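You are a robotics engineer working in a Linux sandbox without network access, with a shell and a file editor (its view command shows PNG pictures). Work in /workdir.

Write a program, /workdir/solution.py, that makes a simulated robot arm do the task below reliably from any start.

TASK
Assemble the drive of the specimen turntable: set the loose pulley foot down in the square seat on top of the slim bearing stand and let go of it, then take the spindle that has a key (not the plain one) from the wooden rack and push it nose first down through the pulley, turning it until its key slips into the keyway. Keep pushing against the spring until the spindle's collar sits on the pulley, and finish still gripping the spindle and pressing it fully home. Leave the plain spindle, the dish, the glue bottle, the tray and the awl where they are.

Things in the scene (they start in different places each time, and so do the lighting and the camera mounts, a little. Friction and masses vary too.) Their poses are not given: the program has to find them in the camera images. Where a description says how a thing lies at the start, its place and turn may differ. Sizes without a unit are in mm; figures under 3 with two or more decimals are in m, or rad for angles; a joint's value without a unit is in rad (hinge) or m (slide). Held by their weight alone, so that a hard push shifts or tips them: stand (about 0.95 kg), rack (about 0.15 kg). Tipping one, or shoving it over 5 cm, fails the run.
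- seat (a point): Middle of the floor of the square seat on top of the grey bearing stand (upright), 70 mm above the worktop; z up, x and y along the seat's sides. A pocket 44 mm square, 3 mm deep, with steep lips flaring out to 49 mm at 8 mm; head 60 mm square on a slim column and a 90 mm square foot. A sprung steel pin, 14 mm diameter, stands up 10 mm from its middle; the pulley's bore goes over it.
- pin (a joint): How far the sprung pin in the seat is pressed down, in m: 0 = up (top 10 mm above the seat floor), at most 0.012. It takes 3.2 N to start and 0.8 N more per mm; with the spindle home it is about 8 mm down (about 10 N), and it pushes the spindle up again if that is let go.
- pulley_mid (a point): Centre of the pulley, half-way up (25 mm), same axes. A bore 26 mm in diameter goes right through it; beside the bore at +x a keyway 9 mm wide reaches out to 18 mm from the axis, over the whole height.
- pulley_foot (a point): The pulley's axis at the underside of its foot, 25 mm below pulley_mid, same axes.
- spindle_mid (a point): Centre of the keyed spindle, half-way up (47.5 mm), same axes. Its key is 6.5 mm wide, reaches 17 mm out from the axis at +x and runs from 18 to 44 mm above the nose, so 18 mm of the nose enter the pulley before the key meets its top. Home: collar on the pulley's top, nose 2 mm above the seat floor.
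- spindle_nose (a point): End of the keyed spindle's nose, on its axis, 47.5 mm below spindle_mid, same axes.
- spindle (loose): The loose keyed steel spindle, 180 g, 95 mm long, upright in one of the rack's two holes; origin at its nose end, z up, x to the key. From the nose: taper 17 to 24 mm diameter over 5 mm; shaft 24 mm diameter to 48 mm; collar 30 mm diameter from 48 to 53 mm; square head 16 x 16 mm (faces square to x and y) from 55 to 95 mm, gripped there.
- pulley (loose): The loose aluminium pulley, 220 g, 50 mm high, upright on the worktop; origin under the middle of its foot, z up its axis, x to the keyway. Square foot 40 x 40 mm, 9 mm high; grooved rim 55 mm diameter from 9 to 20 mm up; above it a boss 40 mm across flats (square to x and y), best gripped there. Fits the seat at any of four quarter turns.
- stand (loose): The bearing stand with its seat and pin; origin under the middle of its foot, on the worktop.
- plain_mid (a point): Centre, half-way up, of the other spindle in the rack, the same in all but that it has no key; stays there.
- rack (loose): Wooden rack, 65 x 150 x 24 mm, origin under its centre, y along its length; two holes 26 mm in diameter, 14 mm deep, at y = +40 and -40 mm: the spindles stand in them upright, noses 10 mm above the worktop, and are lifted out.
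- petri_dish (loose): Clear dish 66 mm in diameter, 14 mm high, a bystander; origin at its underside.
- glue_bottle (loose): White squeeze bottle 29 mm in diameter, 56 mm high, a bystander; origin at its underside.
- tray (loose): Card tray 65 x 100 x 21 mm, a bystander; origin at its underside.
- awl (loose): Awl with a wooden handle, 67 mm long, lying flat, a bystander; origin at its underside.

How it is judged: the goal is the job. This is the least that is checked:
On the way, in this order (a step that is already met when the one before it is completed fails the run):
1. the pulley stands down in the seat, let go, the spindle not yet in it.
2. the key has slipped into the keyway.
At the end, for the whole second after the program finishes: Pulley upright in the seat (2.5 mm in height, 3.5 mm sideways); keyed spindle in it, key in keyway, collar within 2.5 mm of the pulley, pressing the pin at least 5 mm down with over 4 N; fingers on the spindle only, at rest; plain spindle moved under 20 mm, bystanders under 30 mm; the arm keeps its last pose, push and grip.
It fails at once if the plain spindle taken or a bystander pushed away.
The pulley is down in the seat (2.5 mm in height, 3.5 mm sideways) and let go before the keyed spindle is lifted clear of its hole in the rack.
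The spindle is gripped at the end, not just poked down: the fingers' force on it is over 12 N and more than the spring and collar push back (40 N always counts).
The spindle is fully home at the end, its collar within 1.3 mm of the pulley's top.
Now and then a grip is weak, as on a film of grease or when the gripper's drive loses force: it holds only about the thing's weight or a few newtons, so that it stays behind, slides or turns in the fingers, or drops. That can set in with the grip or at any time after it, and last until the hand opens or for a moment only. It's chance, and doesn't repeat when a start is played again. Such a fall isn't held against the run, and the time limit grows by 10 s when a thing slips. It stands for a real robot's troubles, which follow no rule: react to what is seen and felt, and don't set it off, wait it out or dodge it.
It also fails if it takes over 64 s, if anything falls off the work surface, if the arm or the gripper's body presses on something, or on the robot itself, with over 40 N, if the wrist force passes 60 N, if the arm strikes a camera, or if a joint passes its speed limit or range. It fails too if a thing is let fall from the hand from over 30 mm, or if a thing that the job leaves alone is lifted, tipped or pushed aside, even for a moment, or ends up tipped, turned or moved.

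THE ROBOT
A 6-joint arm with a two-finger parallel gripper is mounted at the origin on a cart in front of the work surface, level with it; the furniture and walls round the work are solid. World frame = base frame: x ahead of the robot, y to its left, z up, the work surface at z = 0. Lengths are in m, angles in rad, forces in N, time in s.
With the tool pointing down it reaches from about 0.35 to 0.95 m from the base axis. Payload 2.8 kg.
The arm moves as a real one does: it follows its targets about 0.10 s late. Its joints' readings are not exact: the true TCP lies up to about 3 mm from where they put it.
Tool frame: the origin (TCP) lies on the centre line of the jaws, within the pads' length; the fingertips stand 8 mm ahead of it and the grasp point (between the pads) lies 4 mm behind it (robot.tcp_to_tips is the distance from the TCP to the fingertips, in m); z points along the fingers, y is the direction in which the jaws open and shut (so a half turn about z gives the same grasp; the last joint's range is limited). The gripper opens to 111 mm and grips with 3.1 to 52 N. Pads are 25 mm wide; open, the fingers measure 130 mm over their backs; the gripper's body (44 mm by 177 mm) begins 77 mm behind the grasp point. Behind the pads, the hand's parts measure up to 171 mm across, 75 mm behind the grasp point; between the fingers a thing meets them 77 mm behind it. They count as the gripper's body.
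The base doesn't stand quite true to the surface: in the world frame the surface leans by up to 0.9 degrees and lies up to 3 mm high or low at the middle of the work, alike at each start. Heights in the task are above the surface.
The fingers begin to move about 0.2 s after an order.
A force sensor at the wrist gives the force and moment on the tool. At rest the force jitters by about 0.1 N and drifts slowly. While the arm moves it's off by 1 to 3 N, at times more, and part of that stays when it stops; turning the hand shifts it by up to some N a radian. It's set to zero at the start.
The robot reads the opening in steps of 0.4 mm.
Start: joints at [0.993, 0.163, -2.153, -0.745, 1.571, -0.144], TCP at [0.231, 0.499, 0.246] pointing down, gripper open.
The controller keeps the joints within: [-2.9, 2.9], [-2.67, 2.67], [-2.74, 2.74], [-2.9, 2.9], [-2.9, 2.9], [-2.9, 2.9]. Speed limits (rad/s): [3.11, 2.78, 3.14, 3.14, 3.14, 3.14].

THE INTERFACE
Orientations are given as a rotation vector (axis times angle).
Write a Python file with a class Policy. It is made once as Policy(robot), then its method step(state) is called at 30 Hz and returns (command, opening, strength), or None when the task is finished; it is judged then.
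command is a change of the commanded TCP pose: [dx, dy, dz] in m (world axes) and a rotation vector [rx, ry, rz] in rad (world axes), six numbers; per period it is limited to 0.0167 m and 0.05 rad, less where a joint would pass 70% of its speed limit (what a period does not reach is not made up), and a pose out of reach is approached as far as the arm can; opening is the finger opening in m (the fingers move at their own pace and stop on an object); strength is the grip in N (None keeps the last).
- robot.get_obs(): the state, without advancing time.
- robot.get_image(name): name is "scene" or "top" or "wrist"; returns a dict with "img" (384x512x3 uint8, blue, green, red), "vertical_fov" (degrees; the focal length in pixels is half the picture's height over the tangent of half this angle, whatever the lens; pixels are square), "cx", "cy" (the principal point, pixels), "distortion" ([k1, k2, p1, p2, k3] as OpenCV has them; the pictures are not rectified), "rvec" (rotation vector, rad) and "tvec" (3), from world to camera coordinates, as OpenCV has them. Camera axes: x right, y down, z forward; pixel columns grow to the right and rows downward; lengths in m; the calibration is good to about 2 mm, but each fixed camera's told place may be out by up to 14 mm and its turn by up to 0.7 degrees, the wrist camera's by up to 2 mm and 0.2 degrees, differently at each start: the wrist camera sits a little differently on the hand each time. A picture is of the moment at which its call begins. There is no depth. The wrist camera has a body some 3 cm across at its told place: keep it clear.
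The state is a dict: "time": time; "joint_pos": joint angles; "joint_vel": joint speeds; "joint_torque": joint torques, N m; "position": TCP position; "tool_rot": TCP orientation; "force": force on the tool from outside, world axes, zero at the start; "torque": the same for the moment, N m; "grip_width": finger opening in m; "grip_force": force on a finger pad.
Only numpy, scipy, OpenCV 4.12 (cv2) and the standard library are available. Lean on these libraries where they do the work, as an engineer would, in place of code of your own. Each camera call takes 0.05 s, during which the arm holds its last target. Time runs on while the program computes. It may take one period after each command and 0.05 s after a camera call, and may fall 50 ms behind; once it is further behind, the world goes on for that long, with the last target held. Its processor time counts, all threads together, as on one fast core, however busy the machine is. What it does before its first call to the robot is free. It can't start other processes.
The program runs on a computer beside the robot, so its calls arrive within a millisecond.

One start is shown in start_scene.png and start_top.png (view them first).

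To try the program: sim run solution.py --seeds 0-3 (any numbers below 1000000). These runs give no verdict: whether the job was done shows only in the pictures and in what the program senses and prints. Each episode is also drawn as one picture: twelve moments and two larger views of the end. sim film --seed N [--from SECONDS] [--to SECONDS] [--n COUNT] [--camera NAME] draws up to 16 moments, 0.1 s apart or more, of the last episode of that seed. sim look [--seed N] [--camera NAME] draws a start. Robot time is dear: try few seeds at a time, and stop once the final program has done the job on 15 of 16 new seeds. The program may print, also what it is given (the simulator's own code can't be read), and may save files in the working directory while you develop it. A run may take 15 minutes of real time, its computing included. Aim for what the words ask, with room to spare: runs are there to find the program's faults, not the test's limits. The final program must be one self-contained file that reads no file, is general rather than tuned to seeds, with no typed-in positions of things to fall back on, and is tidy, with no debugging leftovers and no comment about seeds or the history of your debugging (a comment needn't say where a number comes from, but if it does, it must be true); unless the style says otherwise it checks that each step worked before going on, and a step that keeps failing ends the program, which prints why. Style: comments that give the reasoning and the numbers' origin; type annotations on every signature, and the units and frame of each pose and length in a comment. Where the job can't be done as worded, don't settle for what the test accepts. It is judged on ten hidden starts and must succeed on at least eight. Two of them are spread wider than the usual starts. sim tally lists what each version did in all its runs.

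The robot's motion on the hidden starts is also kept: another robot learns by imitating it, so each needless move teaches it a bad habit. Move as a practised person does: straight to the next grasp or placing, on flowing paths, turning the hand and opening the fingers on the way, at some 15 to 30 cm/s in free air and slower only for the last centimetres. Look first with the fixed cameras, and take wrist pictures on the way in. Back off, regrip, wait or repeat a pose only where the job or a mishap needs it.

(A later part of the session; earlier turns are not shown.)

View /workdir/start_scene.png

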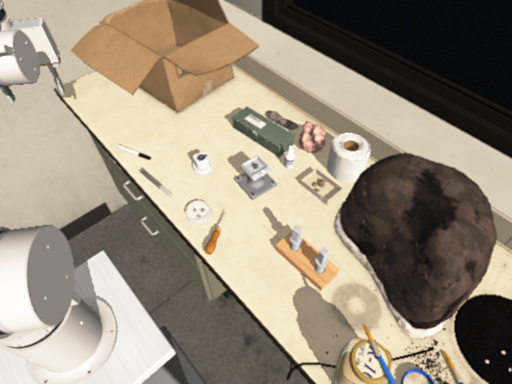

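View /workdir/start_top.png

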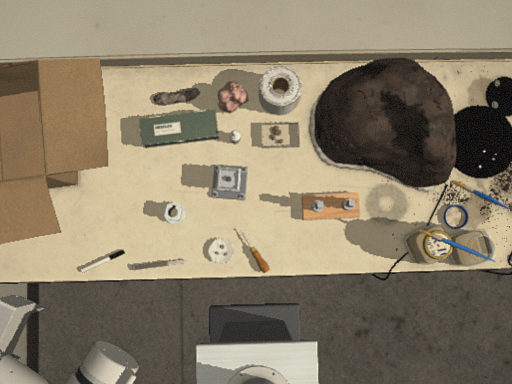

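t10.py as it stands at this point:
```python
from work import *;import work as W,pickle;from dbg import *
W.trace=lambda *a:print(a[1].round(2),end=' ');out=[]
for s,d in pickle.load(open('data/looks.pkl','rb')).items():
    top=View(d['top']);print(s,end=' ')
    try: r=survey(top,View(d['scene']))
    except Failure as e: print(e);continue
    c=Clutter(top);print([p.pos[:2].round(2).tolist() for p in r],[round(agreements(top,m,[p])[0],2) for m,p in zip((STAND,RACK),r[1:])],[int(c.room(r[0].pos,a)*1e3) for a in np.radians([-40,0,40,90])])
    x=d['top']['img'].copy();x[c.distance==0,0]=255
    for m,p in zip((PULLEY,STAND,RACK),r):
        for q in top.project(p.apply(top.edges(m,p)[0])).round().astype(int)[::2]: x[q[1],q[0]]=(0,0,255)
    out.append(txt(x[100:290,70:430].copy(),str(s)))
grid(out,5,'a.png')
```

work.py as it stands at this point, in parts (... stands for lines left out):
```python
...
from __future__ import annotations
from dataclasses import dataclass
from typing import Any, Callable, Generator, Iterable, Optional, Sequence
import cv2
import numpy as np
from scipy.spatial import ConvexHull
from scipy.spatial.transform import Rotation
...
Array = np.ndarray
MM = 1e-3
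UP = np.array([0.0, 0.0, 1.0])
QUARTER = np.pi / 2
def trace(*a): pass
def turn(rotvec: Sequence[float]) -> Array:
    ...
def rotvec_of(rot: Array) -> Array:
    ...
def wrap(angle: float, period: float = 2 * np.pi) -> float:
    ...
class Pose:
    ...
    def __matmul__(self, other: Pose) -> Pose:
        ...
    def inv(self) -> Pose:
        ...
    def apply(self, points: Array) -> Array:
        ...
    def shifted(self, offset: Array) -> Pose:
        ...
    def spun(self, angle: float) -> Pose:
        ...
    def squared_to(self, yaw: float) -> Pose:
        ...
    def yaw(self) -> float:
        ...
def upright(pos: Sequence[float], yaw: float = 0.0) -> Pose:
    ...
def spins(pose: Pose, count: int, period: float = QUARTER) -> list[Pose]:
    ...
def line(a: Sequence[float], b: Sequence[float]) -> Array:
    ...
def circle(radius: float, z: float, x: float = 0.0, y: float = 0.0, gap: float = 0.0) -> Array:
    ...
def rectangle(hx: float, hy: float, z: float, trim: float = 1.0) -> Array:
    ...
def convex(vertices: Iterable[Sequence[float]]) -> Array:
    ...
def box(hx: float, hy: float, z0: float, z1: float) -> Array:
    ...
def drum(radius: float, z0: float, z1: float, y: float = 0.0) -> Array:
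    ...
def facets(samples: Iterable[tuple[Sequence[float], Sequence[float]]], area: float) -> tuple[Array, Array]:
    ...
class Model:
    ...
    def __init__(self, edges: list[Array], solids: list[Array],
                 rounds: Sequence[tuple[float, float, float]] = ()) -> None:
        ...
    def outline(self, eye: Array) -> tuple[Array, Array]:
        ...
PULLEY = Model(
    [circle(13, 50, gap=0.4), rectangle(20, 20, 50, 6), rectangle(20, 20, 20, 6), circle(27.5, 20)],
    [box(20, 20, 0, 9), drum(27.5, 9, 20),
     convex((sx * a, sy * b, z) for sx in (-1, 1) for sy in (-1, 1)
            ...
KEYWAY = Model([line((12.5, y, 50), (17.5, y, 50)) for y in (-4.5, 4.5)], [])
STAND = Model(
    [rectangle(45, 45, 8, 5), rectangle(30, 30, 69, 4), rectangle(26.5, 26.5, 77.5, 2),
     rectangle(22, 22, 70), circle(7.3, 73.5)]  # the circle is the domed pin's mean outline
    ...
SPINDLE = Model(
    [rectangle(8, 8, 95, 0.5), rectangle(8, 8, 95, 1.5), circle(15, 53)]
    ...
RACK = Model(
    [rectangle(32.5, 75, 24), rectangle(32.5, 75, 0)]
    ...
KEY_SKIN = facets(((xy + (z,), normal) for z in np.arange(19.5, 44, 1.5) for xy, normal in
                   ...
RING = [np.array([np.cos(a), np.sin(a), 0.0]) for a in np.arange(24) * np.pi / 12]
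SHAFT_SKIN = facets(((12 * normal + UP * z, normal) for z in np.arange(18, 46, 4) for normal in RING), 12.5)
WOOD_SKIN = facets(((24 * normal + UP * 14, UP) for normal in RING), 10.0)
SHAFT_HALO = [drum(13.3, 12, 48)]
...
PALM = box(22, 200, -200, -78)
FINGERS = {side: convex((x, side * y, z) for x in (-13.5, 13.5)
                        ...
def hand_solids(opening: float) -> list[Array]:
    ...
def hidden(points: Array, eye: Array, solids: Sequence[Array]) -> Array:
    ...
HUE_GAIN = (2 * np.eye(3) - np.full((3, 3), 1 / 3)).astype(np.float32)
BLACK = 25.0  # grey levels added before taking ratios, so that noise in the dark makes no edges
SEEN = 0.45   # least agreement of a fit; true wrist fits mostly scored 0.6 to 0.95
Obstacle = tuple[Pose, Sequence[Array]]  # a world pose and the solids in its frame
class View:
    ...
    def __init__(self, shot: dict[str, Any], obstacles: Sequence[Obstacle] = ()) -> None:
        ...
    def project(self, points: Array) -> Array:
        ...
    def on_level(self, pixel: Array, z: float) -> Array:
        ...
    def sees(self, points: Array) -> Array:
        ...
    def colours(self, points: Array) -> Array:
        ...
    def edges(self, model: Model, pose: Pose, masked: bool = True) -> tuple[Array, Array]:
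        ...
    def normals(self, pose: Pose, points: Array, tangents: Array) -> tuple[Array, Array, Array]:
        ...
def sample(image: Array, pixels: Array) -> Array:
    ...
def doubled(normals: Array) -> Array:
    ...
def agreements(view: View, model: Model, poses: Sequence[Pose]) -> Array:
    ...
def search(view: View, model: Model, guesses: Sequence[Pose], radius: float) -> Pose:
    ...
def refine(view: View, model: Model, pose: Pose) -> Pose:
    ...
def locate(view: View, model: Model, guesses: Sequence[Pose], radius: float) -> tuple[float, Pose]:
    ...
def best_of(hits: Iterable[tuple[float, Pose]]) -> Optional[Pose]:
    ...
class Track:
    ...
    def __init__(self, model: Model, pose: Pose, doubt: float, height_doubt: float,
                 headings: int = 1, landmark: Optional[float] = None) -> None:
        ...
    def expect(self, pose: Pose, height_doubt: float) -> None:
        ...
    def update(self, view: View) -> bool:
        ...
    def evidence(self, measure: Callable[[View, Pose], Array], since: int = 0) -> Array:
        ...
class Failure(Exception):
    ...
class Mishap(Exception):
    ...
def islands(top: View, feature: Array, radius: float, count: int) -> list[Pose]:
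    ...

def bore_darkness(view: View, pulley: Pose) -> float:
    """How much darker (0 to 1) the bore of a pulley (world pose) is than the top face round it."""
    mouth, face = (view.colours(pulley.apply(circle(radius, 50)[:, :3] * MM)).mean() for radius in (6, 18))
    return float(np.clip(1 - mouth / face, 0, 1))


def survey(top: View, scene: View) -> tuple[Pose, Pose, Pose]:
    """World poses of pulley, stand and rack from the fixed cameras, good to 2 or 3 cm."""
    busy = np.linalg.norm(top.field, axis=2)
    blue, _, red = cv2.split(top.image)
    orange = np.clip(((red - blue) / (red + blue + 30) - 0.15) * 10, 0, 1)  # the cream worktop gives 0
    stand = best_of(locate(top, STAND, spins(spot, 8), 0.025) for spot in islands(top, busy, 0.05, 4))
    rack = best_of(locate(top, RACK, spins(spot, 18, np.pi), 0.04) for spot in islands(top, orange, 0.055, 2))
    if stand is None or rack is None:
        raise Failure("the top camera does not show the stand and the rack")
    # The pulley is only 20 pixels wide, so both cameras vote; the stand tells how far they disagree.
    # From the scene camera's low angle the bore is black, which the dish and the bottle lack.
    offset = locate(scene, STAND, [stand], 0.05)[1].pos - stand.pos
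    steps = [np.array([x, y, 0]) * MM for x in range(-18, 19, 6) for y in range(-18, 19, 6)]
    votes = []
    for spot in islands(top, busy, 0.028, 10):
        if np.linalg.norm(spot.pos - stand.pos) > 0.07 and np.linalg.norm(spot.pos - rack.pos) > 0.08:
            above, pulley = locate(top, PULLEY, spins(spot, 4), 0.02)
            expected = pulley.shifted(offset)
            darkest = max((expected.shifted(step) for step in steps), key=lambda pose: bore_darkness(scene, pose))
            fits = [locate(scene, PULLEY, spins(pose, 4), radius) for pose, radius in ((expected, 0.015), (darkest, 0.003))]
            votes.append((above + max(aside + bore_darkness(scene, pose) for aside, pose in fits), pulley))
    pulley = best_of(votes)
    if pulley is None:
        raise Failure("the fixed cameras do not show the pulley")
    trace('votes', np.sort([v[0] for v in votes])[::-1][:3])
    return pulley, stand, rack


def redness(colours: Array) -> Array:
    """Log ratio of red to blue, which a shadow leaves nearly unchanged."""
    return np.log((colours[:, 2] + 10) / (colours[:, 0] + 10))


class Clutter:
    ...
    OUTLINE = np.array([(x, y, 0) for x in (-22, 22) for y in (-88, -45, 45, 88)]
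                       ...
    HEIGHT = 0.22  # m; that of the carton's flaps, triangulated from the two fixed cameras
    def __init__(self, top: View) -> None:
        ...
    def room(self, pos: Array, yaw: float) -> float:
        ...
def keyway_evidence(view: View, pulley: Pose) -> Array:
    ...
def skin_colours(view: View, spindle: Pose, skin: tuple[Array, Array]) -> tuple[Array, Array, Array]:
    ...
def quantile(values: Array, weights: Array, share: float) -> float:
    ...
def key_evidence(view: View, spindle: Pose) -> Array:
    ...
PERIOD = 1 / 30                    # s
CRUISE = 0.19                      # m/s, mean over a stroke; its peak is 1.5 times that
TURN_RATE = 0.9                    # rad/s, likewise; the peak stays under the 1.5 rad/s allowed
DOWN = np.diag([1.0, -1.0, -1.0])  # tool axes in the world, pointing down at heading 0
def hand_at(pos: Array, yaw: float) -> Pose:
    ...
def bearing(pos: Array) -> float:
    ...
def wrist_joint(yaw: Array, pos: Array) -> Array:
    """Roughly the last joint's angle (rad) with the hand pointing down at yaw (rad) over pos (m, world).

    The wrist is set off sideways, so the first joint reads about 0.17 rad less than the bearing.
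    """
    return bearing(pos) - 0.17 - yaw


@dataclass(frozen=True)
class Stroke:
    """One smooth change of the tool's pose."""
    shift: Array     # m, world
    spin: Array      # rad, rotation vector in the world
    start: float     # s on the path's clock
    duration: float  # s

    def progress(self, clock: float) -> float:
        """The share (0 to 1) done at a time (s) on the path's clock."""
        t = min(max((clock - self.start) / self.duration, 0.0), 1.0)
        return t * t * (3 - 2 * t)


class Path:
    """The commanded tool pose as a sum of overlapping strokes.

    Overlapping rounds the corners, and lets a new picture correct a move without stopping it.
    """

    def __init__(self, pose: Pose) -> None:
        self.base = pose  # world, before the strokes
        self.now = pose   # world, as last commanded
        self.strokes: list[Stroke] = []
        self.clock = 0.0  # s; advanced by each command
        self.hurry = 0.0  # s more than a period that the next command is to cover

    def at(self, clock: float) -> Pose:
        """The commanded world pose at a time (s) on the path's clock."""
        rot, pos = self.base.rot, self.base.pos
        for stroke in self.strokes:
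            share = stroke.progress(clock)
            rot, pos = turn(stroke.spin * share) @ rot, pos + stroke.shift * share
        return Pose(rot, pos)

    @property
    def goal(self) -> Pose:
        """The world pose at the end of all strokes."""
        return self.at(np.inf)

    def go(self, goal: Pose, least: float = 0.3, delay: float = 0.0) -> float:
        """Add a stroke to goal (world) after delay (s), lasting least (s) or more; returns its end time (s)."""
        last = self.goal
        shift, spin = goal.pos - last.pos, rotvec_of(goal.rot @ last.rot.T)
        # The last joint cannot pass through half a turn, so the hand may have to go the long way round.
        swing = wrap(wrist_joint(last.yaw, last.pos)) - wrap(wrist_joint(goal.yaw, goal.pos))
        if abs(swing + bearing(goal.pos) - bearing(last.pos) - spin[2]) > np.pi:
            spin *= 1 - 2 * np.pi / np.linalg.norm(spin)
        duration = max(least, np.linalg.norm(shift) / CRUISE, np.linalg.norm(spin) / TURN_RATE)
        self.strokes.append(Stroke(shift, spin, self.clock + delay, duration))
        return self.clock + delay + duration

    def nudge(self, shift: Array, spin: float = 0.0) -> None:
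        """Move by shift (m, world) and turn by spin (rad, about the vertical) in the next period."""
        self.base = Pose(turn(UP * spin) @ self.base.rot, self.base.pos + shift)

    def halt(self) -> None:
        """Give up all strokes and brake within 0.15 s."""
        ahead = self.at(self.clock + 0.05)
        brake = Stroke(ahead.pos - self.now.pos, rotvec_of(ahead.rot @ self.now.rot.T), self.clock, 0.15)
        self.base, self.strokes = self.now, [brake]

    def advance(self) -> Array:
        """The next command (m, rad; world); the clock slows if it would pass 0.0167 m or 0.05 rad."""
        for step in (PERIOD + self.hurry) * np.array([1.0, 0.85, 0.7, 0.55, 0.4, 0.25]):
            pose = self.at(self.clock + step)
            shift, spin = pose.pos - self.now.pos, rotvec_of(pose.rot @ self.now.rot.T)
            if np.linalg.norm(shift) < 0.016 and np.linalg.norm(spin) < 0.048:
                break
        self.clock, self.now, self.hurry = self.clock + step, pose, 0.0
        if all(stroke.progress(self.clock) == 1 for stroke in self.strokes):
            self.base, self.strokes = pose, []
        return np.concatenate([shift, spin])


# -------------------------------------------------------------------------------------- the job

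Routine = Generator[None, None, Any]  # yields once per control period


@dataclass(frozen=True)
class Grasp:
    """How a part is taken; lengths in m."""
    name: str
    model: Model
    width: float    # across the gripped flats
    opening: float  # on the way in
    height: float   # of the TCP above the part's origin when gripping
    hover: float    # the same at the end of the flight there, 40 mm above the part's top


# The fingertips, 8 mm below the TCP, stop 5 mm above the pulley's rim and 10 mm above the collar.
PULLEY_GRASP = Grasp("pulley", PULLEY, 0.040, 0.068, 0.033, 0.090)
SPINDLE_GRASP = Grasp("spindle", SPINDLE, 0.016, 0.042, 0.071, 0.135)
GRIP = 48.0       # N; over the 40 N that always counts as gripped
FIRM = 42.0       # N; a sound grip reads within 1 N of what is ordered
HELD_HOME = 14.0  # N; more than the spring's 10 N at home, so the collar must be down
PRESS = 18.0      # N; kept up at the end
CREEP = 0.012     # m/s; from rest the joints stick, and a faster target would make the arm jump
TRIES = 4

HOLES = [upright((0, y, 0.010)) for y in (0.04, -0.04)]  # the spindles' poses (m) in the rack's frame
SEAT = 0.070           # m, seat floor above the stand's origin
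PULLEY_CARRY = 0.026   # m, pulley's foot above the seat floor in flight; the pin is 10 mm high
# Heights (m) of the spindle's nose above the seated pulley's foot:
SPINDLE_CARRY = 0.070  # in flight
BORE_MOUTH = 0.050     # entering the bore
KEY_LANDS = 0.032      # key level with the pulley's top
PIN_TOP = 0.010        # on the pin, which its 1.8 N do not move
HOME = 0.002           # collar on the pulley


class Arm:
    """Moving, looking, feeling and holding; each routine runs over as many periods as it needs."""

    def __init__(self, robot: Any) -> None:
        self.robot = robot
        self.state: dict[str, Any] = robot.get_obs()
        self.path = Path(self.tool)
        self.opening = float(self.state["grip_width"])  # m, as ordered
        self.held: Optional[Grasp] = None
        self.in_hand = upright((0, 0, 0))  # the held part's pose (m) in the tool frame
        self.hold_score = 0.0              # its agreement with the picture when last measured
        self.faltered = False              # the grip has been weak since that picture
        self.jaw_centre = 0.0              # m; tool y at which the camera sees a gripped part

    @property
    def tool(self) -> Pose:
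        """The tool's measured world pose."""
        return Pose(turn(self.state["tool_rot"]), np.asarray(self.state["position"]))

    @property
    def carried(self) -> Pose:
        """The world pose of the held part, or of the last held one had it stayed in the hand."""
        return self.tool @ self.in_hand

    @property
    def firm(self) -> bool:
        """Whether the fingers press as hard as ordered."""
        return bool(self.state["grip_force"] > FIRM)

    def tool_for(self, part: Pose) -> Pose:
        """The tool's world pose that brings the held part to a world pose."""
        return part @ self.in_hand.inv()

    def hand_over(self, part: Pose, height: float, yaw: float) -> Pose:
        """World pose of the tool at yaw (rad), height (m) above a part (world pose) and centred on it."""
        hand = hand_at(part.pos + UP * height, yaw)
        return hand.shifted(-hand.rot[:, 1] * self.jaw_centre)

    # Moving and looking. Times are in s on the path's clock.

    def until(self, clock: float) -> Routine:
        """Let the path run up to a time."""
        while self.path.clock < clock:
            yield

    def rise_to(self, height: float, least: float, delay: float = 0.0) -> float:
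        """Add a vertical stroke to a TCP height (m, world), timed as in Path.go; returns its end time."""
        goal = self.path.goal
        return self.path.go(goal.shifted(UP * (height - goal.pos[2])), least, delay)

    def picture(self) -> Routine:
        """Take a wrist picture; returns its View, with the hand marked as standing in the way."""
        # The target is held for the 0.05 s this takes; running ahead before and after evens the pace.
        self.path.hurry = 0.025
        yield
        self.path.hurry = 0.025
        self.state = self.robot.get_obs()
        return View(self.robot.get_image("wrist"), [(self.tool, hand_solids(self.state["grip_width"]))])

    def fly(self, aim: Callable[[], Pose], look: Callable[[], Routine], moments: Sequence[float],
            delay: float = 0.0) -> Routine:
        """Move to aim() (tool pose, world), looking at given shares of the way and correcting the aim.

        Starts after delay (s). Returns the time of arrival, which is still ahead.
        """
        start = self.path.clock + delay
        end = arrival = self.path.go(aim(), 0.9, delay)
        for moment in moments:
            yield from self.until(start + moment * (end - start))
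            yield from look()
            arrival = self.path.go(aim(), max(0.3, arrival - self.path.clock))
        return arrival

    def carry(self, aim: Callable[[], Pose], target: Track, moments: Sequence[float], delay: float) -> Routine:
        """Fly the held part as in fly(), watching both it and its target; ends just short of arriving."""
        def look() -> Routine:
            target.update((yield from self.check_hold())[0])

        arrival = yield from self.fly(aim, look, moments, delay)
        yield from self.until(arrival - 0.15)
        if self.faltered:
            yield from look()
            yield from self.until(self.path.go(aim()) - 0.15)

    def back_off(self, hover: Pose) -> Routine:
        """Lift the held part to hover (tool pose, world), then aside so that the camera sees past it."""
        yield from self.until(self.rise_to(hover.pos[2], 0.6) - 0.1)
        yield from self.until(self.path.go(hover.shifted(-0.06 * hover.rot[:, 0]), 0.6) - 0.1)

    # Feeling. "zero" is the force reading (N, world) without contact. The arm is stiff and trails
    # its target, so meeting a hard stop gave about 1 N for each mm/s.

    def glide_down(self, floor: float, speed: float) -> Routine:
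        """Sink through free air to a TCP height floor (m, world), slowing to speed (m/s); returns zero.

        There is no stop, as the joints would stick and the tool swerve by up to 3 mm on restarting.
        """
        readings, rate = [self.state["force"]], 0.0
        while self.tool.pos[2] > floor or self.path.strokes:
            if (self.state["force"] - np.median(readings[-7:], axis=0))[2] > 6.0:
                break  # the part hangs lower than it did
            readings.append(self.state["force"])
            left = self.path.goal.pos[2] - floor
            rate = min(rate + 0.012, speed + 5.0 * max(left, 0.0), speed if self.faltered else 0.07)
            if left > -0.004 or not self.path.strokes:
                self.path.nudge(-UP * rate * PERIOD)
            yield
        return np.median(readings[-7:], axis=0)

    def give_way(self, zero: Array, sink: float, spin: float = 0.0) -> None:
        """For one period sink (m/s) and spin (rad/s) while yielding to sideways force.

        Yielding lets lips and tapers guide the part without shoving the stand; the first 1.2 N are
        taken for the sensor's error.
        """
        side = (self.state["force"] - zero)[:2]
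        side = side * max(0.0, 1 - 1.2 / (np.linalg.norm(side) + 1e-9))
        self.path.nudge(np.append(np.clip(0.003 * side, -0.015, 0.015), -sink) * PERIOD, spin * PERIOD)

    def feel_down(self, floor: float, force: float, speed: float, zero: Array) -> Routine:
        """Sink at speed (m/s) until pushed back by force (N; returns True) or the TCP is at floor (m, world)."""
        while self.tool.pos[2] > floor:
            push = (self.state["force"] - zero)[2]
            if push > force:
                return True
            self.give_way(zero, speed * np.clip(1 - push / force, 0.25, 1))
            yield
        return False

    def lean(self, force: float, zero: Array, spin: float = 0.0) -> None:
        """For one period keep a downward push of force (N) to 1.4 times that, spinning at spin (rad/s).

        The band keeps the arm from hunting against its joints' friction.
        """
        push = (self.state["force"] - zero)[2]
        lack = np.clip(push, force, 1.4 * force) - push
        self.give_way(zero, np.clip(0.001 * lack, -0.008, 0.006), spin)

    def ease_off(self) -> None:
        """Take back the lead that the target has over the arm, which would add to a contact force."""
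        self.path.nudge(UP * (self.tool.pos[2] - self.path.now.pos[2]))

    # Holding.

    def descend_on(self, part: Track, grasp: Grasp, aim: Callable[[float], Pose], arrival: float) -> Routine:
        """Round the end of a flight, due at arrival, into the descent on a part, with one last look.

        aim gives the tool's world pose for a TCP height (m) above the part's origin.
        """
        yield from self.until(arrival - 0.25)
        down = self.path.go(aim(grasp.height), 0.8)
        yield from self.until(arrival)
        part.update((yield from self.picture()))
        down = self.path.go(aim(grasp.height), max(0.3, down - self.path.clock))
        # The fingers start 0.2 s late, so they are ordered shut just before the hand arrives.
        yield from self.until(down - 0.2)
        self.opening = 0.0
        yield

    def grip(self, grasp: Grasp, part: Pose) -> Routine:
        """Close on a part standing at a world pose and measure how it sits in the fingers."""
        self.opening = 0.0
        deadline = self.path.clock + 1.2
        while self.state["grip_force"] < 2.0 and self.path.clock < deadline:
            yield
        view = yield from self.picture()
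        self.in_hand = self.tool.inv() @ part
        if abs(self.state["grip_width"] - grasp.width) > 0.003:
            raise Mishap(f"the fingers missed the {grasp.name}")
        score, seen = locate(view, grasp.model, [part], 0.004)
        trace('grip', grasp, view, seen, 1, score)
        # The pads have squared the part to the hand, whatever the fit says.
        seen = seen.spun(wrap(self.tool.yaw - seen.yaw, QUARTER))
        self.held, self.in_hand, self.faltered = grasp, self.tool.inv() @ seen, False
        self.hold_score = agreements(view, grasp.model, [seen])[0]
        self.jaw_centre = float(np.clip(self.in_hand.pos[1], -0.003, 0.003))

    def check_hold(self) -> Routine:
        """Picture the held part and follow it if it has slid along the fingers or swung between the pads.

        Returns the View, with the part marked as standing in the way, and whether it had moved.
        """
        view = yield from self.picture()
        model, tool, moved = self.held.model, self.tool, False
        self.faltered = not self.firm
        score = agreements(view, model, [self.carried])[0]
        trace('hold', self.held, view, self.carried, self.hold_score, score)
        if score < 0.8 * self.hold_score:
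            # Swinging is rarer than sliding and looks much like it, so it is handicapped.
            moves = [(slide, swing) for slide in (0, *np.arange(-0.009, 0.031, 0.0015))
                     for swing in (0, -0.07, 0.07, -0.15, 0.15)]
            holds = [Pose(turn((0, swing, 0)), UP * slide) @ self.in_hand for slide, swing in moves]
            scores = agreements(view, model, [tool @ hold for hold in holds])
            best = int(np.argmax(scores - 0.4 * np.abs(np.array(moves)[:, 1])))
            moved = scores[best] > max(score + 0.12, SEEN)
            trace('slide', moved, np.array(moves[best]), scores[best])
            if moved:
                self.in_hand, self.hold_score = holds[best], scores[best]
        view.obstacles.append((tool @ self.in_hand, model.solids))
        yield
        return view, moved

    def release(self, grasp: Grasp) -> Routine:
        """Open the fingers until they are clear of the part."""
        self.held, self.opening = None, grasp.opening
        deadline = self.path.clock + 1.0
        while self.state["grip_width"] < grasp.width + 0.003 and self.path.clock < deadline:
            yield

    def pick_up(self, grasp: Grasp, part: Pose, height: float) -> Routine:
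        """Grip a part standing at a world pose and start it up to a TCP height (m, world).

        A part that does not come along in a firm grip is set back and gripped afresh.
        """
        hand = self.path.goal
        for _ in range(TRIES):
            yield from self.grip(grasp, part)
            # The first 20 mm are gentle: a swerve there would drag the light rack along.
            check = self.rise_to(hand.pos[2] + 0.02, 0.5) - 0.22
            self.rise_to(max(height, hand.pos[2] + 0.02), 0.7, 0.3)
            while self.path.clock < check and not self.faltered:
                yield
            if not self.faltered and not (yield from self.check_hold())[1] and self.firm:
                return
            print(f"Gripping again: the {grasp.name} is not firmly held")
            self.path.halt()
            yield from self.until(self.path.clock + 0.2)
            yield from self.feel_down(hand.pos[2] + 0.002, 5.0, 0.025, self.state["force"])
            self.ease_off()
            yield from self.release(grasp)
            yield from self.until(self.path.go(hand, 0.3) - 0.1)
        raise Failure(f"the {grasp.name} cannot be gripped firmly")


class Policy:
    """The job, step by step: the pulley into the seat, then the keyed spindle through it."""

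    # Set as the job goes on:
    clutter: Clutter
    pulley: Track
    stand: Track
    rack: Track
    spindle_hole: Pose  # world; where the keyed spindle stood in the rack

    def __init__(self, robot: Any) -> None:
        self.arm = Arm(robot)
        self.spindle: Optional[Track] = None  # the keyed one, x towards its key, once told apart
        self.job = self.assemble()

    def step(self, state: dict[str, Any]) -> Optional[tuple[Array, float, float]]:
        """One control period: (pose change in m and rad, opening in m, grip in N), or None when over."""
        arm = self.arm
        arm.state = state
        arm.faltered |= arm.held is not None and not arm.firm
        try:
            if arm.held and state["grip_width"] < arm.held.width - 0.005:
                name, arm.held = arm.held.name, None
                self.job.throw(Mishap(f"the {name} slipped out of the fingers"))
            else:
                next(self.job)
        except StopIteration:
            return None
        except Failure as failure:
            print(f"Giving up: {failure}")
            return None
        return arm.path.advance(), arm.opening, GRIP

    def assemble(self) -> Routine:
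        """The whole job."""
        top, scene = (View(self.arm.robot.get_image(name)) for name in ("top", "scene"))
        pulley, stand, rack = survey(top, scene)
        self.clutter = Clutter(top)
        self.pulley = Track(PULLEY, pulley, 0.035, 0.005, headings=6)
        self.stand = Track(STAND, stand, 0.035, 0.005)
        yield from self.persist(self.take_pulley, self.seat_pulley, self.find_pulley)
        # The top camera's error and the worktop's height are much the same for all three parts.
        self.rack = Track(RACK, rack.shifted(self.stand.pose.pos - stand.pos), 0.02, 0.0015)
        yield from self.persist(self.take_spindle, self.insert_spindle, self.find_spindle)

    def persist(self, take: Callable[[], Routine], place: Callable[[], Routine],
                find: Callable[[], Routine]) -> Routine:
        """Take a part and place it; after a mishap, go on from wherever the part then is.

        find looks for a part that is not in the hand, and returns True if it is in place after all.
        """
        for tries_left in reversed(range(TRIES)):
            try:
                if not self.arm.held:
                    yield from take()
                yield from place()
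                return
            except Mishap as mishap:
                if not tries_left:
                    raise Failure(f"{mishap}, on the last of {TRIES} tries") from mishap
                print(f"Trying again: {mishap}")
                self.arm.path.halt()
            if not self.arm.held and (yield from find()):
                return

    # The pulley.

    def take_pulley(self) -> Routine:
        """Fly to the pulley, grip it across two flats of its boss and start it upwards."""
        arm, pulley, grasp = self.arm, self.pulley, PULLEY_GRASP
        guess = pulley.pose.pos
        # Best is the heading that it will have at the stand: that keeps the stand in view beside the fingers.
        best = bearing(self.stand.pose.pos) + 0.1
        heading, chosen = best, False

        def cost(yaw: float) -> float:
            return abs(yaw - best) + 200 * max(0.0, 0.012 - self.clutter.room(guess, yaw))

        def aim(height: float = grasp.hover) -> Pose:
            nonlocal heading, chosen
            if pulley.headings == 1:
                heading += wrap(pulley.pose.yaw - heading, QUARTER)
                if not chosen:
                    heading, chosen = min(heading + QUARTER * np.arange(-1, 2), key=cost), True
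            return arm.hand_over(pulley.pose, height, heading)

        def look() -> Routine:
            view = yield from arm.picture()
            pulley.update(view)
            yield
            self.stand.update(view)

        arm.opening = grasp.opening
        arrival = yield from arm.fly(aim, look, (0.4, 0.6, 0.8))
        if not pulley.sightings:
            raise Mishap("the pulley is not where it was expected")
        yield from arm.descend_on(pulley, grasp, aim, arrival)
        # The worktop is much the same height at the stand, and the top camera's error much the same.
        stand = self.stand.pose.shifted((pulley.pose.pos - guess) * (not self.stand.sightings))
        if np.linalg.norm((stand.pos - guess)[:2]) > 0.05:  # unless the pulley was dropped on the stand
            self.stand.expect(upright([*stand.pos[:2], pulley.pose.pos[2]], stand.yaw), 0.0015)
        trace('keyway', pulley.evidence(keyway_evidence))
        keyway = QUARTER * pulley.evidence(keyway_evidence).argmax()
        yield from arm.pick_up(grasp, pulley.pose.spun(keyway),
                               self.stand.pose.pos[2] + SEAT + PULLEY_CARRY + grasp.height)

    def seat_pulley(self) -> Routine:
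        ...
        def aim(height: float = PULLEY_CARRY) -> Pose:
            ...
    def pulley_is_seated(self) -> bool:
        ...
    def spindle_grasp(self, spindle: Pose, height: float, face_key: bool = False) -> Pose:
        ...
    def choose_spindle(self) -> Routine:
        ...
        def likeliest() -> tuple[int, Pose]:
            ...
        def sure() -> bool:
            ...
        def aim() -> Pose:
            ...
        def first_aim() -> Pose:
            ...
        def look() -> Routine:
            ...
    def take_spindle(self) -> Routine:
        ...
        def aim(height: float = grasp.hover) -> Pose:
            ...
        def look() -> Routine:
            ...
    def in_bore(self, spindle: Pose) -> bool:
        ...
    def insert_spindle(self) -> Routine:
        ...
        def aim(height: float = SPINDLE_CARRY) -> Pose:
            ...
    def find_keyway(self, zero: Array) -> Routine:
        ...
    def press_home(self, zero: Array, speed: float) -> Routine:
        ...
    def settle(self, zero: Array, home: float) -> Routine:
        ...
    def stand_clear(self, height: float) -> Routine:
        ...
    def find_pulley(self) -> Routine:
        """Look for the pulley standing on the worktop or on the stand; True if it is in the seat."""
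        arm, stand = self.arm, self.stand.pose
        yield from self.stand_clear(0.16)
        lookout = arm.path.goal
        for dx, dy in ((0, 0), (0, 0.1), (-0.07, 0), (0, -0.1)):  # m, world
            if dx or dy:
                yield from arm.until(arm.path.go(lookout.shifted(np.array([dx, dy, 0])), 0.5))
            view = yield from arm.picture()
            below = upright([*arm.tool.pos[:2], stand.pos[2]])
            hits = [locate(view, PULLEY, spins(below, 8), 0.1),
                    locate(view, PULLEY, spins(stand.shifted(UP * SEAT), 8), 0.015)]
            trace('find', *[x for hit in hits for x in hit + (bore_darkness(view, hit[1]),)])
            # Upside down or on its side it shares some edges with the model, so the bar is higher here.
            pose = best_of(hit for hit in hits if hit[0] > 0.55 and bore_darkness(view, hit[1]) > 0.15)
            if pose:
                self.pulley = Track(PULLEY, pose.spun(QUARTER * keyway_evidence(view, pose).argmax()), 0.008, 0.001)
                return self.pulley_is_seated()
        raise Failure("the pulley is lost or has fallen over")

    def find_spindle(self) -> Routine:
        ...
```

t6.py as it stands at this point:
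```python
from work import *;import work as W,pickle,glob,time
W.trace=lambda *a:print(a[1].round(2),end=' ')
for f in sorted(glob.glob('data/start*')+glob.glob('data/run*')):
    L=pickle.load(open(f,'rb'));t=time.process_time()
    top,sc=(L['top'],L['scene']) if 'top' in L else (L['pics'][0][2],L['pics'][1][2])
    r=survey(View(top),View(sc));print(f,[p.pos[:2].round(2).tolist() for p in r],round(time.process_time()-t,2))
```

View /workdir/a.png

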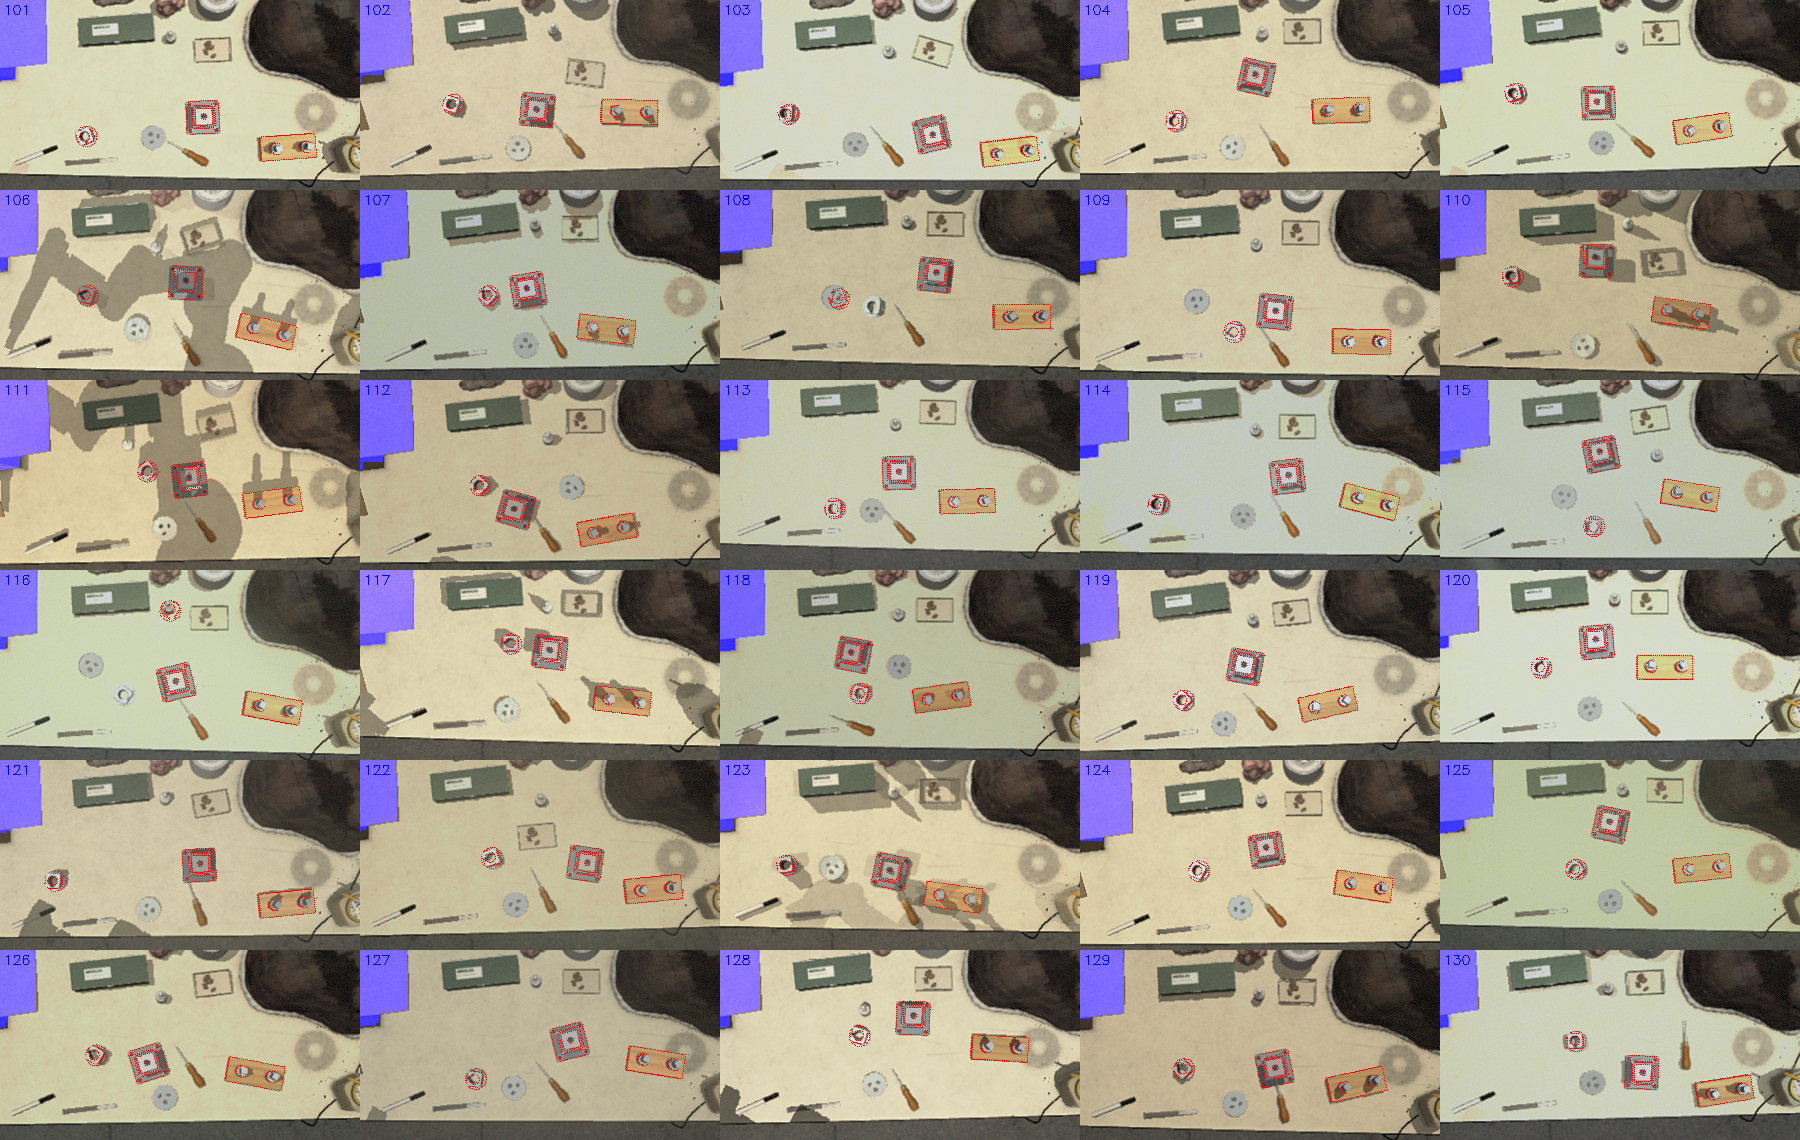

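```bash
cd /workdir && cat grab.py; cat > t12.py <<'E'
from work import *;import pickle,glob,sys
def comp(top,scene):
    busy = np.linalg.norm(top.field, axis=2)
    p,stand,rack=survey(top,scene)
    offset = locate(scene, STAND, [stand], 0.05)[1].pos - stand.pos
    steps = [np.array([x, y, 0]) * MM for x in range(-18, 19, 6) for y in range(-18, 19, 6)]
    out=[]
    for n,spot in enumerate(islands(top, busy, 0.028, 10)):
        if np.linalg.norm(spot.pos - stand.pos) > 0.07 and np.linalg.norm(spot.pos - rack.pos) > 0.08:
            above, pulley = locate(top, PULLEY, spins(spot, 4), 0.02)
            expected = pulley.shifted(offset)
            darkest = max((expected.shifted(step) for step in steps), key=lambda pose: bore_darkness(scene, pose))
            fits = [locate(scene, PULLEY, spins(pose, 4), radius) for pose, radius in ((expected, 0.015), (darkest, 0.003))]
            a,q=max(fits,key=lambda f:f[0]+bore_darkness(scene,f[1]))
            out.append((round(above+a+bore_darkness(scene,q),2),n,pulley.pos[:2].round(2).tolist(),round(above,2),round(bore_darkness(top,pulley),2),round(a,2),round(bore_darkness(scene,q),2),((q.pos-expected.pos)[:2]*1e3).round().tolist()))
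    for o in sorted(out)[::-1][:3]: print('   ',*o)
    print('    rank by top alone of winner',sorted(out,key=lambda o:-o[3]).index(max(out)))
L=pickle.load(open('data/looks.pkl','rb'))
for s in (105,107,108,112,113,116,118,121,129,130):
    print(s);comp(View(L[s]['top']),View(L[s]['scene']))
E
python t12.py
```

```text
import numpy as np, cv2, pickle, os, time
class Policy:
    def __init__(s, robot):
        s.r=robot
    def step(s, st):
        d={n:s.r.get_image(n) for n in ("scene","top","wrist")}
        d['st']=st
        k=len([f for f in os.listdir('data') if f.startswith('start')])
        pickle.dump(d,open(f'data/start{k}.pkl','wb'))
        if k==0:
            print(st, s.r.tcp_to_tips, [a for a in dir(s.r) if not a.startswith('_')])
        for n in ("scene","top","wrist"):
            R=cv2.Rodrigues(np.array(d[n]['rvec']))[0]
            print(n,{a:b for a,b in d[n].items() if a!='img'}, -R.T@d[n]['tvec'])
        return None
105
    1.32 0 [0.55, 0.32] 0.61 0.53 0.44 0.28 [0.0, -9.0]
    0.95 6 [0.79, 0.06] 0.47 0.0 0.48 0.0 [-1.0, -16.0]
    0.83 5 [0.6, 0.48] 0.37 0.39 0.18 0.29 [-5.0, -4.0]
    rank by top alone of winner 0
107
    1.07 0 [0.53, 0.17] 0.58 0.3 0.18 0.31 [-16.0, 29.0]
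    0.7 7 [0.38, -0.02] 0.18 0.36 0.22 0.29 [-5.0, 32.0]
    0.69 4 [0.7, -0.07] 0.26 0.07 0.3 0.13 [20.0, -24.0]
    rank by top alone of winner 0
108
    1.33 3 [0.49, 0.19] 0.36 0.09 0.25 0.71 [-29.0, 23.0]
    0.82 2 [0.7, 0.01] 0.39 0.11 0.27 0.16 [-21.0, -10.0]
    0.66 8 [0.81, 0.14] 0.19 0.24 0.21 0.27 [-26.0, 4.0]
    rank by top alone of winner 3
112
    1.07 0 [0.54, 0.2] 0.68 0.47 0.26 0.12 [1.0, 43.0]
    0.96 3 [0.65, 0.01] 0.33 0.14 0.31 0.32 [-3.0, -29.0]
    0.78 5 [0.51, -0.03] 0.32 0.08 0.38 0.08 [10.0, -19.0]
    rank by top alone of winner 0
113
    1.21 0 [0.43, 0.18] 0.53 0.18 0.31 0.37 [-16.0, 30.0]
    0.98 2 [0.65, 0.02] 0.28 0.17 0.3 0.4 [-24.0, -18.0]
    0.91 3 [0.35, -0.72] 0.61 0.06 0.0 0.3 [-18.0, 4.0]
    rank by top alone of winner 1
116
    1.07 5 [0.69, 0.02] 0.31 0.14 0.25 0.51 [20.0, 27.0]
    1.0 0 [0.47, 0.14] 0.59 0.06 0.29 0.12 [-9.0, 19.0]
    0.81 7 [0.78, 0.05] 0.42 0.0 0.39 0.0 [-7.0, -17.0]
    rank by top alone of winner 4
118
    1.74 0 [0.47, 0.11] 0.6 0.28 0.54 0.6 [-17.0, -6.0]
    1.32 2 [0.35, -0.72] 0.59 0.12 0.0 0.73 [18.0, -15.0]
    0.89 3 [0.68, 0.01] 0.4 0.0 0.45 0.04 [-0.0, -22.0]
    rank by top alone of winner 0
121
    1.28 0 [0.48, 0.34] 0.63 0.54 0.51 0.14 [-1.0, 28.0]
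    1.0 6 [0.41, 0.37] 0.31 0.0 0.13 0.56 [-28.0, 6.0]
    0.97 3 [0.7, 0.04] 0.4 0.0 0.05 0.52 [-10.0, 27.0]
    rank by top alone of winner 0
129
    1.24 0 [0.49, 0.22] 0.67 0.33 0.41 0.16 [-16.0, 13.0]
    0.86 8 [0.82, 0.03] 0.29 0.04 0.17 0.4 [-11.0, -2.0]
    0.86 1 [0.68, 0.02] 0.38 0.32 0.26 0.22 [-9.0, -12.0]
    rank by top alone of winner 0
130
    1.72 0 [0.53, 0.11] 0.6 0.38 0.6 0.52 [6.0, 24.0]
    1.42 5 [0.35, -0.72] 0.65 0.0 0.0 0.77 [-12.0, -15.0]
    1.07 2 [0.66, 0.02] 0.42 0.21 0.3 0.34 [-19.0, -20.0]
    rank by top alone of winner 1
```

```bash
cd /workdir && python - <<'E'
s=open('work.py').read()
a=s.index("    # The pulley is only 20 pixels wide"); b=s.index("def redness(")
s=s[:a]+'''    # The pulley is only 20 pixels wide, so the scene camera has a say too; the stand tells how far the
    # two disagree. From its low angle the bore is black, which the dish and the bottle lack. The top
    # view counts threefold: it gave the pulley 0.53 or more, and other things on the bench under 0.5.
    offset = locate(scene, STAND, [stand], 0.05)[1].pos - stand.pos
    hits = [locate(top, PULLEY, spins(spot, 4), 0.02) for spot in islands(top, busy, 0.028, 10)
            if np.linalg.norm(spot.pos - stand.pos) > 0.07 and np.linalg.norm(spot.pos - rack.pos) > 0.08
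            and scene.sees(spot.pos[None])[0]]
    votes = []
    for above, pulley in sorted(hits, key=lambda hit: -hit[0])[:4]:
        expected = pulley.shifted(offset)
        aside, seen = locate(scene, PULLEY, spins(expected, 4), 0.015)
        votes.append((3 * above + aside + max(bore_darkness(scene, pose) for pose in (expected, seen)), pulley))
    pulley = best_of(votes)
    if pulley is None:
        raise Failure("the fixed cameras do not show the pulley")
    trace('votes', np.sort([v[0] for v in votes])[::-1][:3], np.sort([v[0] for v in hits])[::-1][:3])
    return pulley, stand, rack


'''+s[b:]
open('work.py','w').write(s)
E
sed -i 's/print(a\[1\].round(2),end/print(a[1].round(2),a[2].round(2),end/' t6.py t10.py; python t6.py; python t10.py | sed 's/\[np.*//'
```

```text
[3.16 1.67 1.49] [0.62 0.39 0.34] data/run_175a.pkl [[0.58, 0.25], [0.57, 0.1], [0.5, -0.11]] 0.58
[3.56 1.51 1.43] [0.71 0.34 0.34] data/run_17cc.pkl [[0.57, 0.29], [0.52, 0.07], [0.45, -0.16]] 0.67
[3.38 1.39 1.27] [0.7  0.32 0.31] data/run_1c01.pkl [[0.45, 0.24], [0.54, 0.08], [0.47, -0.2]] 0.6
[3.42 1.76 1.5 ] [0.68 0.49 0.34] data/run_26e8.pkl [[0.47, 0.31], [0.55, -0.06], [0.41, -0.27]] 0.64
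[3.08 1.32 1.28] [0.64 0.35 0.34] data/run_2715.pkl [[0.53, 0.18], [0.52, 0.07], [0.42, -0.14]] 0.59
[3.35 1.64 1.48] [0.66 0.39 0.39] data/run_35f2.pkl [[0.56, 0.18], [0.55, 0.03], [0.52, -0.21]] 0.67
[2.27 1.72 1.66] [0.46 0.44 0.35] data/run_3773.pkl [[0.56, 0.2], [0.55, -0.01], [0.46, -0.23]] 0.71
[3.15 1.76 1.56] [0.63 0.45 0.42] data/run_5717.pkl [[0.5, 0.22], [0.54, 0.06], [0.45, -0.21]] 0.53
[3.28 1.59 1.31] [0.69 0.33 0.32] data/run_91c0.pkl [[0.47, 0.3], [0.47, 0.1], [0.4, -0.16]] 0.58
[3.27 1.64 1.55] [0.66 0.45 0.39] data/run_9dac.pkl [[0.54, 0.26], [0.41, -0.05], [0.39, -0.27]] 0.65
[2.82 1.4  1.36] [0.48 0.31 0.31] data/run_cdda.pkl [[0.47, 0.19], [0.58, 0.02], [0.49, -0.2]] 0.65
[3.   1.52 1.37] [0.55 0.41 0.33] data/run_d66f.pkl [[0.46, 0.33], [0.45, -0.05], [0.38, -0.29]] 0.68
[2.66 1.46 1.42] [0.52 0.37 0.32] data/run_dfed.pkl [[0.48, 0.29], [0.55, 0.09], [0.47, -0.09]] 0.73
[3.3  1.37 1.3 ] [0.71 0.34 0.29] data/run_e25e.pkl [[0.51, 0.29], [0.55, -0.07], [0.43, -0.25]] 0.71
[3.31 1.5  1.36] [0.65 0.33 0.32] data/run_fa88.pkl [[0.48, 0.29], [0.58, 0.09], [0.55, -0.14]] 0.58
[3.15 1.75 1.56] [0.61 0.41 0.38] data/run_ff5d.pkl [[0.48, 0.21], [0.51, 0.01], [0.38, -0.21]] 0.72
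[2.67 1.48 1.26] [0.53 0.33 0.32] data/start0.pkl [[0.48, 0.29], [0.55, 0.09], [0.47, -0.09]] 0.62
[3.15 1.75 1.51] [0.62 0.39 0.36] data/start1.pkl [[0.58, 0.25], [0.57, 0.1], [0.5, -0.11]] 0.55
[3.38 1.37 1.3 ] [0.7  0.32 0.3 ] data/start2.pkl [[0.45, 0.24], [0.54, 0.08], [0.47, -0.2]] 0.64
[3.32 1.62 1.55] [0.65 0.39 0.34] data/start3.pkl [[0.48, 0.29], [0.58, 0.09], [0.55, -0.14]] 0.77
[3.16 1.76 1.6 ] [0.61 0.4  0.37] data/start4.pkl [[0.48, 0.21], [0.51, 0.01], [0.38, -0.21]] 0.68
[2.27 1.73 1.69] [0.47 0.44 0.33] data/start5.pkl [[0.56, 0.2], [0.55, -0.01], [0.46, -0.23]] 0.59
[3.28 1.55 1.18] [0.69 0.3  0.3 ] data/start6.pkl [[0.47, 0.3], [0.47, 0.1], [0.4, -0.16]] 0.56
[3.   1.57 1.35] [0.55 0.42 0.32] data/start7.pkl [[0.46, 0.33], [0.45, -0.05], [0.38, -0.29]] 0.67
101 [3.36 1.62 1.5 ] [0.65 0.4  0.39] [[0.43, 0.25], [0.49, -0.06], [0.41, -0.29]] 
102 [2.26 1.74 1.55] [0.57 0.37 0.35] [[0.51, 0.27], [0.49, 0.04], [0.48, -0.21]] 
103 [2.7  1.53 1.42] [0.48 0.38 0.34] [[0.51, 0.31], [0.45, -0.07], [0.4, -0.28]] 
104 [3.43 1.73 1.68] [0.67 0.43 0.42] [[0.46, 0.25], [0.58, 0.03], [0.49, -0.19]] 
105 [2.29 2.09 1.66] [0.61 0.47 0.37] [[0.55, 0.32], [0.52, 0.1], [0.44, -0.18]] 
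106 [3.26 1.72 1.61] [0.66 0.46 0.38] [[0.52, 0.23], [0.56, -0.03], [0.43, -0.24]] 
107 [1.9  1.35 1.01] [0.58 0.45 0.29] [[0.53, 0.17], [0.54, 0.07], [0.43, -0.14]] 
108 [1.75 1.49 1.4 ] [0.56 0.46 0.39] [[0.47, 0.1], [0.56, -0.07], [0.45, -0.3]] 
109 [3.45 1.73 1.71] [0.64 0.48 0.42] [[0.43, 0.08], [0.49, -0.03], [0.41, -0.25]] 
110 [3.12 1.47 1.4 ] [0.65 0.39 0.35] [[0.58, 0.3], [0.63, 0.08], [0.49, -0.15]] 
111 [2.79 1.43 1.41] [0.54 0.4  0.34] [[0.57, 0.12], [0.55, 0.01], [0.48, -0.2]] 
112 [2.43 1.61 1.33] [0.68 0.42 0.37] [[0.54, 0.2], [0.47, 0.11], [0.41, -0.13]] 
113 [2.01 1.78 1.15] [0.53 0.44 0.28] [[0.43, 0.18], [0.53, 0.01], [0.46, -0.18]] 
114 [2.63 1.46 1.12] [0.58 0.34 0.32] [[0.45, 0.29], [0.53, -0.06], [0.47, -0.28]] 
115 [2.59 1.3  1.21] [0.45 0.27 0.24] [[0.41, 0.09], [0.6, 0.07], [0.49, -0.17]] 
116 [2.19 1.72 1.42] [0.59 0.42 0.33] [[0.47, 0.14], [0.5, 0.0], [0.44, -0.26]] 
117 [3.14 1.46 1.22] [0.67 0.38 0.3 ] [[0.59, 0.1], [0.57, -0.0], [0.44, -0.2]] 
118 [2.95 1.7  1.22] [0.6  0.4  0.36] [[0.47, 0.11], [0.57, 0.13], [0.46, -0.11]] 
119 [3.32 1.47 1.44] [0.64 0.36 0.35] [[0.46, 0.21], [0.55, 0.05], [0.44, -0.17]] 
120 [2.91 1.59 1.17] [0.49 0.39 0.34] [[0.52, 0.2], [0.59, 0.05], [0.52, -0.13]] 
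121 [2.55 1.59 1.54] [0.63 0.4  0.36] [[0.48, 0.34], [0.52, -0.05], [0.41, -0.29]] 
122 [3.39 1.64 1.61] [0.65 0.44 0.34] [[0.53, 0.14], [0.51, -0.11], [0.43, -0.29]] 
123 [3.32 1.52 1.41] [0.69 0.37 0.35] [[0.5, 0.32], [0.49, 0.04], [0.42, -0.12]] 
124 [3.08 1.78 1.54] [0.59 0.39 0.37] [[0.52, 0.19], [0.57, 0.01], [0.47, -0.25]] 
125 [2.91 1.62 1.37] [0.55 0.36 0.33] [[0.48, 0.15], [0.61, 0.06], [0.49, -0.19]] 
126 [3.   1.57 1.42] [0.61 0.37 0.37] [[0.51, 0.23], [0.49, 0.09], [0.45, -0.19]] 
127 [3.01 1.52 1.31] [0.63 0.38 0.31] [[0.44, 0.19], [0.54, -0.06], [0.48, -0.29]] 
128 [3.47 1.53 1.42] [0.68 0.37 0.36] [[0.55, 0.11], [0.59, -0.03], [0.51, -0.26]] 
129 [2.44 1.76 1.52] [0.67 0.38 0.37] [[0.49, 0.22], [0.5, -0.02], [0.46, -0.24]] 
130 [2.93 1.9  1.49] [0.6  0.42 0.37] [[0.53, 0.11], [0.44, -0.06], [0.39, -0.29]]
```

```bash
cd /workdir && python - <<'E'
s=open('work.py').read()
s=s.replace("    # view counts threefold: it gave the pulley 0.53 or more, and other things on the bench under 0.5.\n","    # view counts threefold: it mostly gave the pulley 0.5 to 0.7, and other things under 0.5.\n")
s=s.replace("key=lambda hit: -hit[0])[:4]:","key=lambda hit: -hit[0])[:6]:")
s=s.replace('''    pulley = best_of(votes)
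    if pulley is None:
        raise Failure("the fixed cameras do not show the pulley")
''','''    if not votes:
        raise Failure("the fixed cameras do not show the pulley")
''')
s=s.replace("    return pulley, stand, rack\n","    return [pose for _, pose in sorted(votes, key=lambda vote: -vote[0])[:2]], stand, rack\n")
s=s.replace('''-> tuple[Pose, Pose, Pose]:
    """World poses of pulley, stand and rack from the fixed cameras, good to 2 or 3 cm."""''','''-> tuple[list[Pose], Pose, Pose]:
    """World poses, good to 2 or 3 cm, of the two likeliest pulleys, the stand and the rack."""''')
s=s.replace("        pulley, stand, rack = survey(top, scene)\n","        self.candidates, stand, rack = survey(top, scene)\n")
s=s.replace("self.pulley = Track(PULLEY, pulley, 0.035, 0.005, headings=6)","self.next_candidate()")
s=s.replace("    clutter: Clutter\n","    candidates: list[Pose]  # world; further places where the fixed cameras may have seen the pulley\n    clutter: Clutter\n")
s=s.replace('''    # The pulley.

''','''    # The pulley.

    def next_candidate(self) -> None:
        """Expect the pulley at the likeliest place that has not been visited yet."""
        self.pulley = Track(PULLEY, self.candidates.pop(0), 0.035, 0.005, headings=6)

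''')
s=s.replace('''            raise Mishap("the pulley is not where it was expected")
''','''            raise Mishap("the pulley is not where it was expected")
        self.candidates.clear()
''')
s=s.replace('''        yield from self.stand_clear(0.16)
''','''        yield from self.stand_clear(0.16)
        if self.candidates:
            self.next_candidate()
            return False
''')
open('work.py','w').write(s)
E
sed -i 's/r=survey(top,View(d\[.scene.\]))/r=survey(top,View(d["scene"]));r=(r[0][0],)+r[1:]/' t10.py
sim run dev.py --seeds 105,110 > o1.txt; grep -v "track\|hold \|drawn" o1.txt; cat plot.py
```

```text
seed 105: stopped at 2.15 s: the arm or the gripper's body pressed on something with over 40 N (gripper body/arm wrist3 on near_stack_c0) (2.15 s, 0.17 s of it while the program computed)
  peaks (forces smoothed over 0.04 s; joint_speed as a share of its limit): {'wrist_N': 47.92, 'joint_speed': 0.15}
seed 110: stopped at 2.03 s: the arm or the gripper's body pressed on something with over 40 N (gripper body/arm wrist3 on near_stack_c0) (2.03 s, 0.09 s of it while the program computed)
  peaks (forces smoothed over 0.04 s; joint_speed as a share of its limit): {'wrist_N': 54.02, 'joint_speed': 0.3}
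2 run
import sys,pickle,numpy as np
L=pickle.load(open(f'data/run_{sys.argv[1]}.pkl','rb'));np.set_printoptions(suppress=True,linewidth=200)
for st,c,y,o,cpu in L['steps'][::int(sys.argv[4]) if len(sys.argv)>4 else 1]:
    if float(sys.argv[2])<st['time']<float(sys.argv[3]): print(f"{st['time']:.2f}",(c*1e3).round(1),((st['position']-c)*1e3).round(1),st['force'].round(1),st['torque'].round(2),f"w{st['grip_width']*1e3:.1f} g{st['grip_force']:.1f} {cpu*1e3:.0f}")
```

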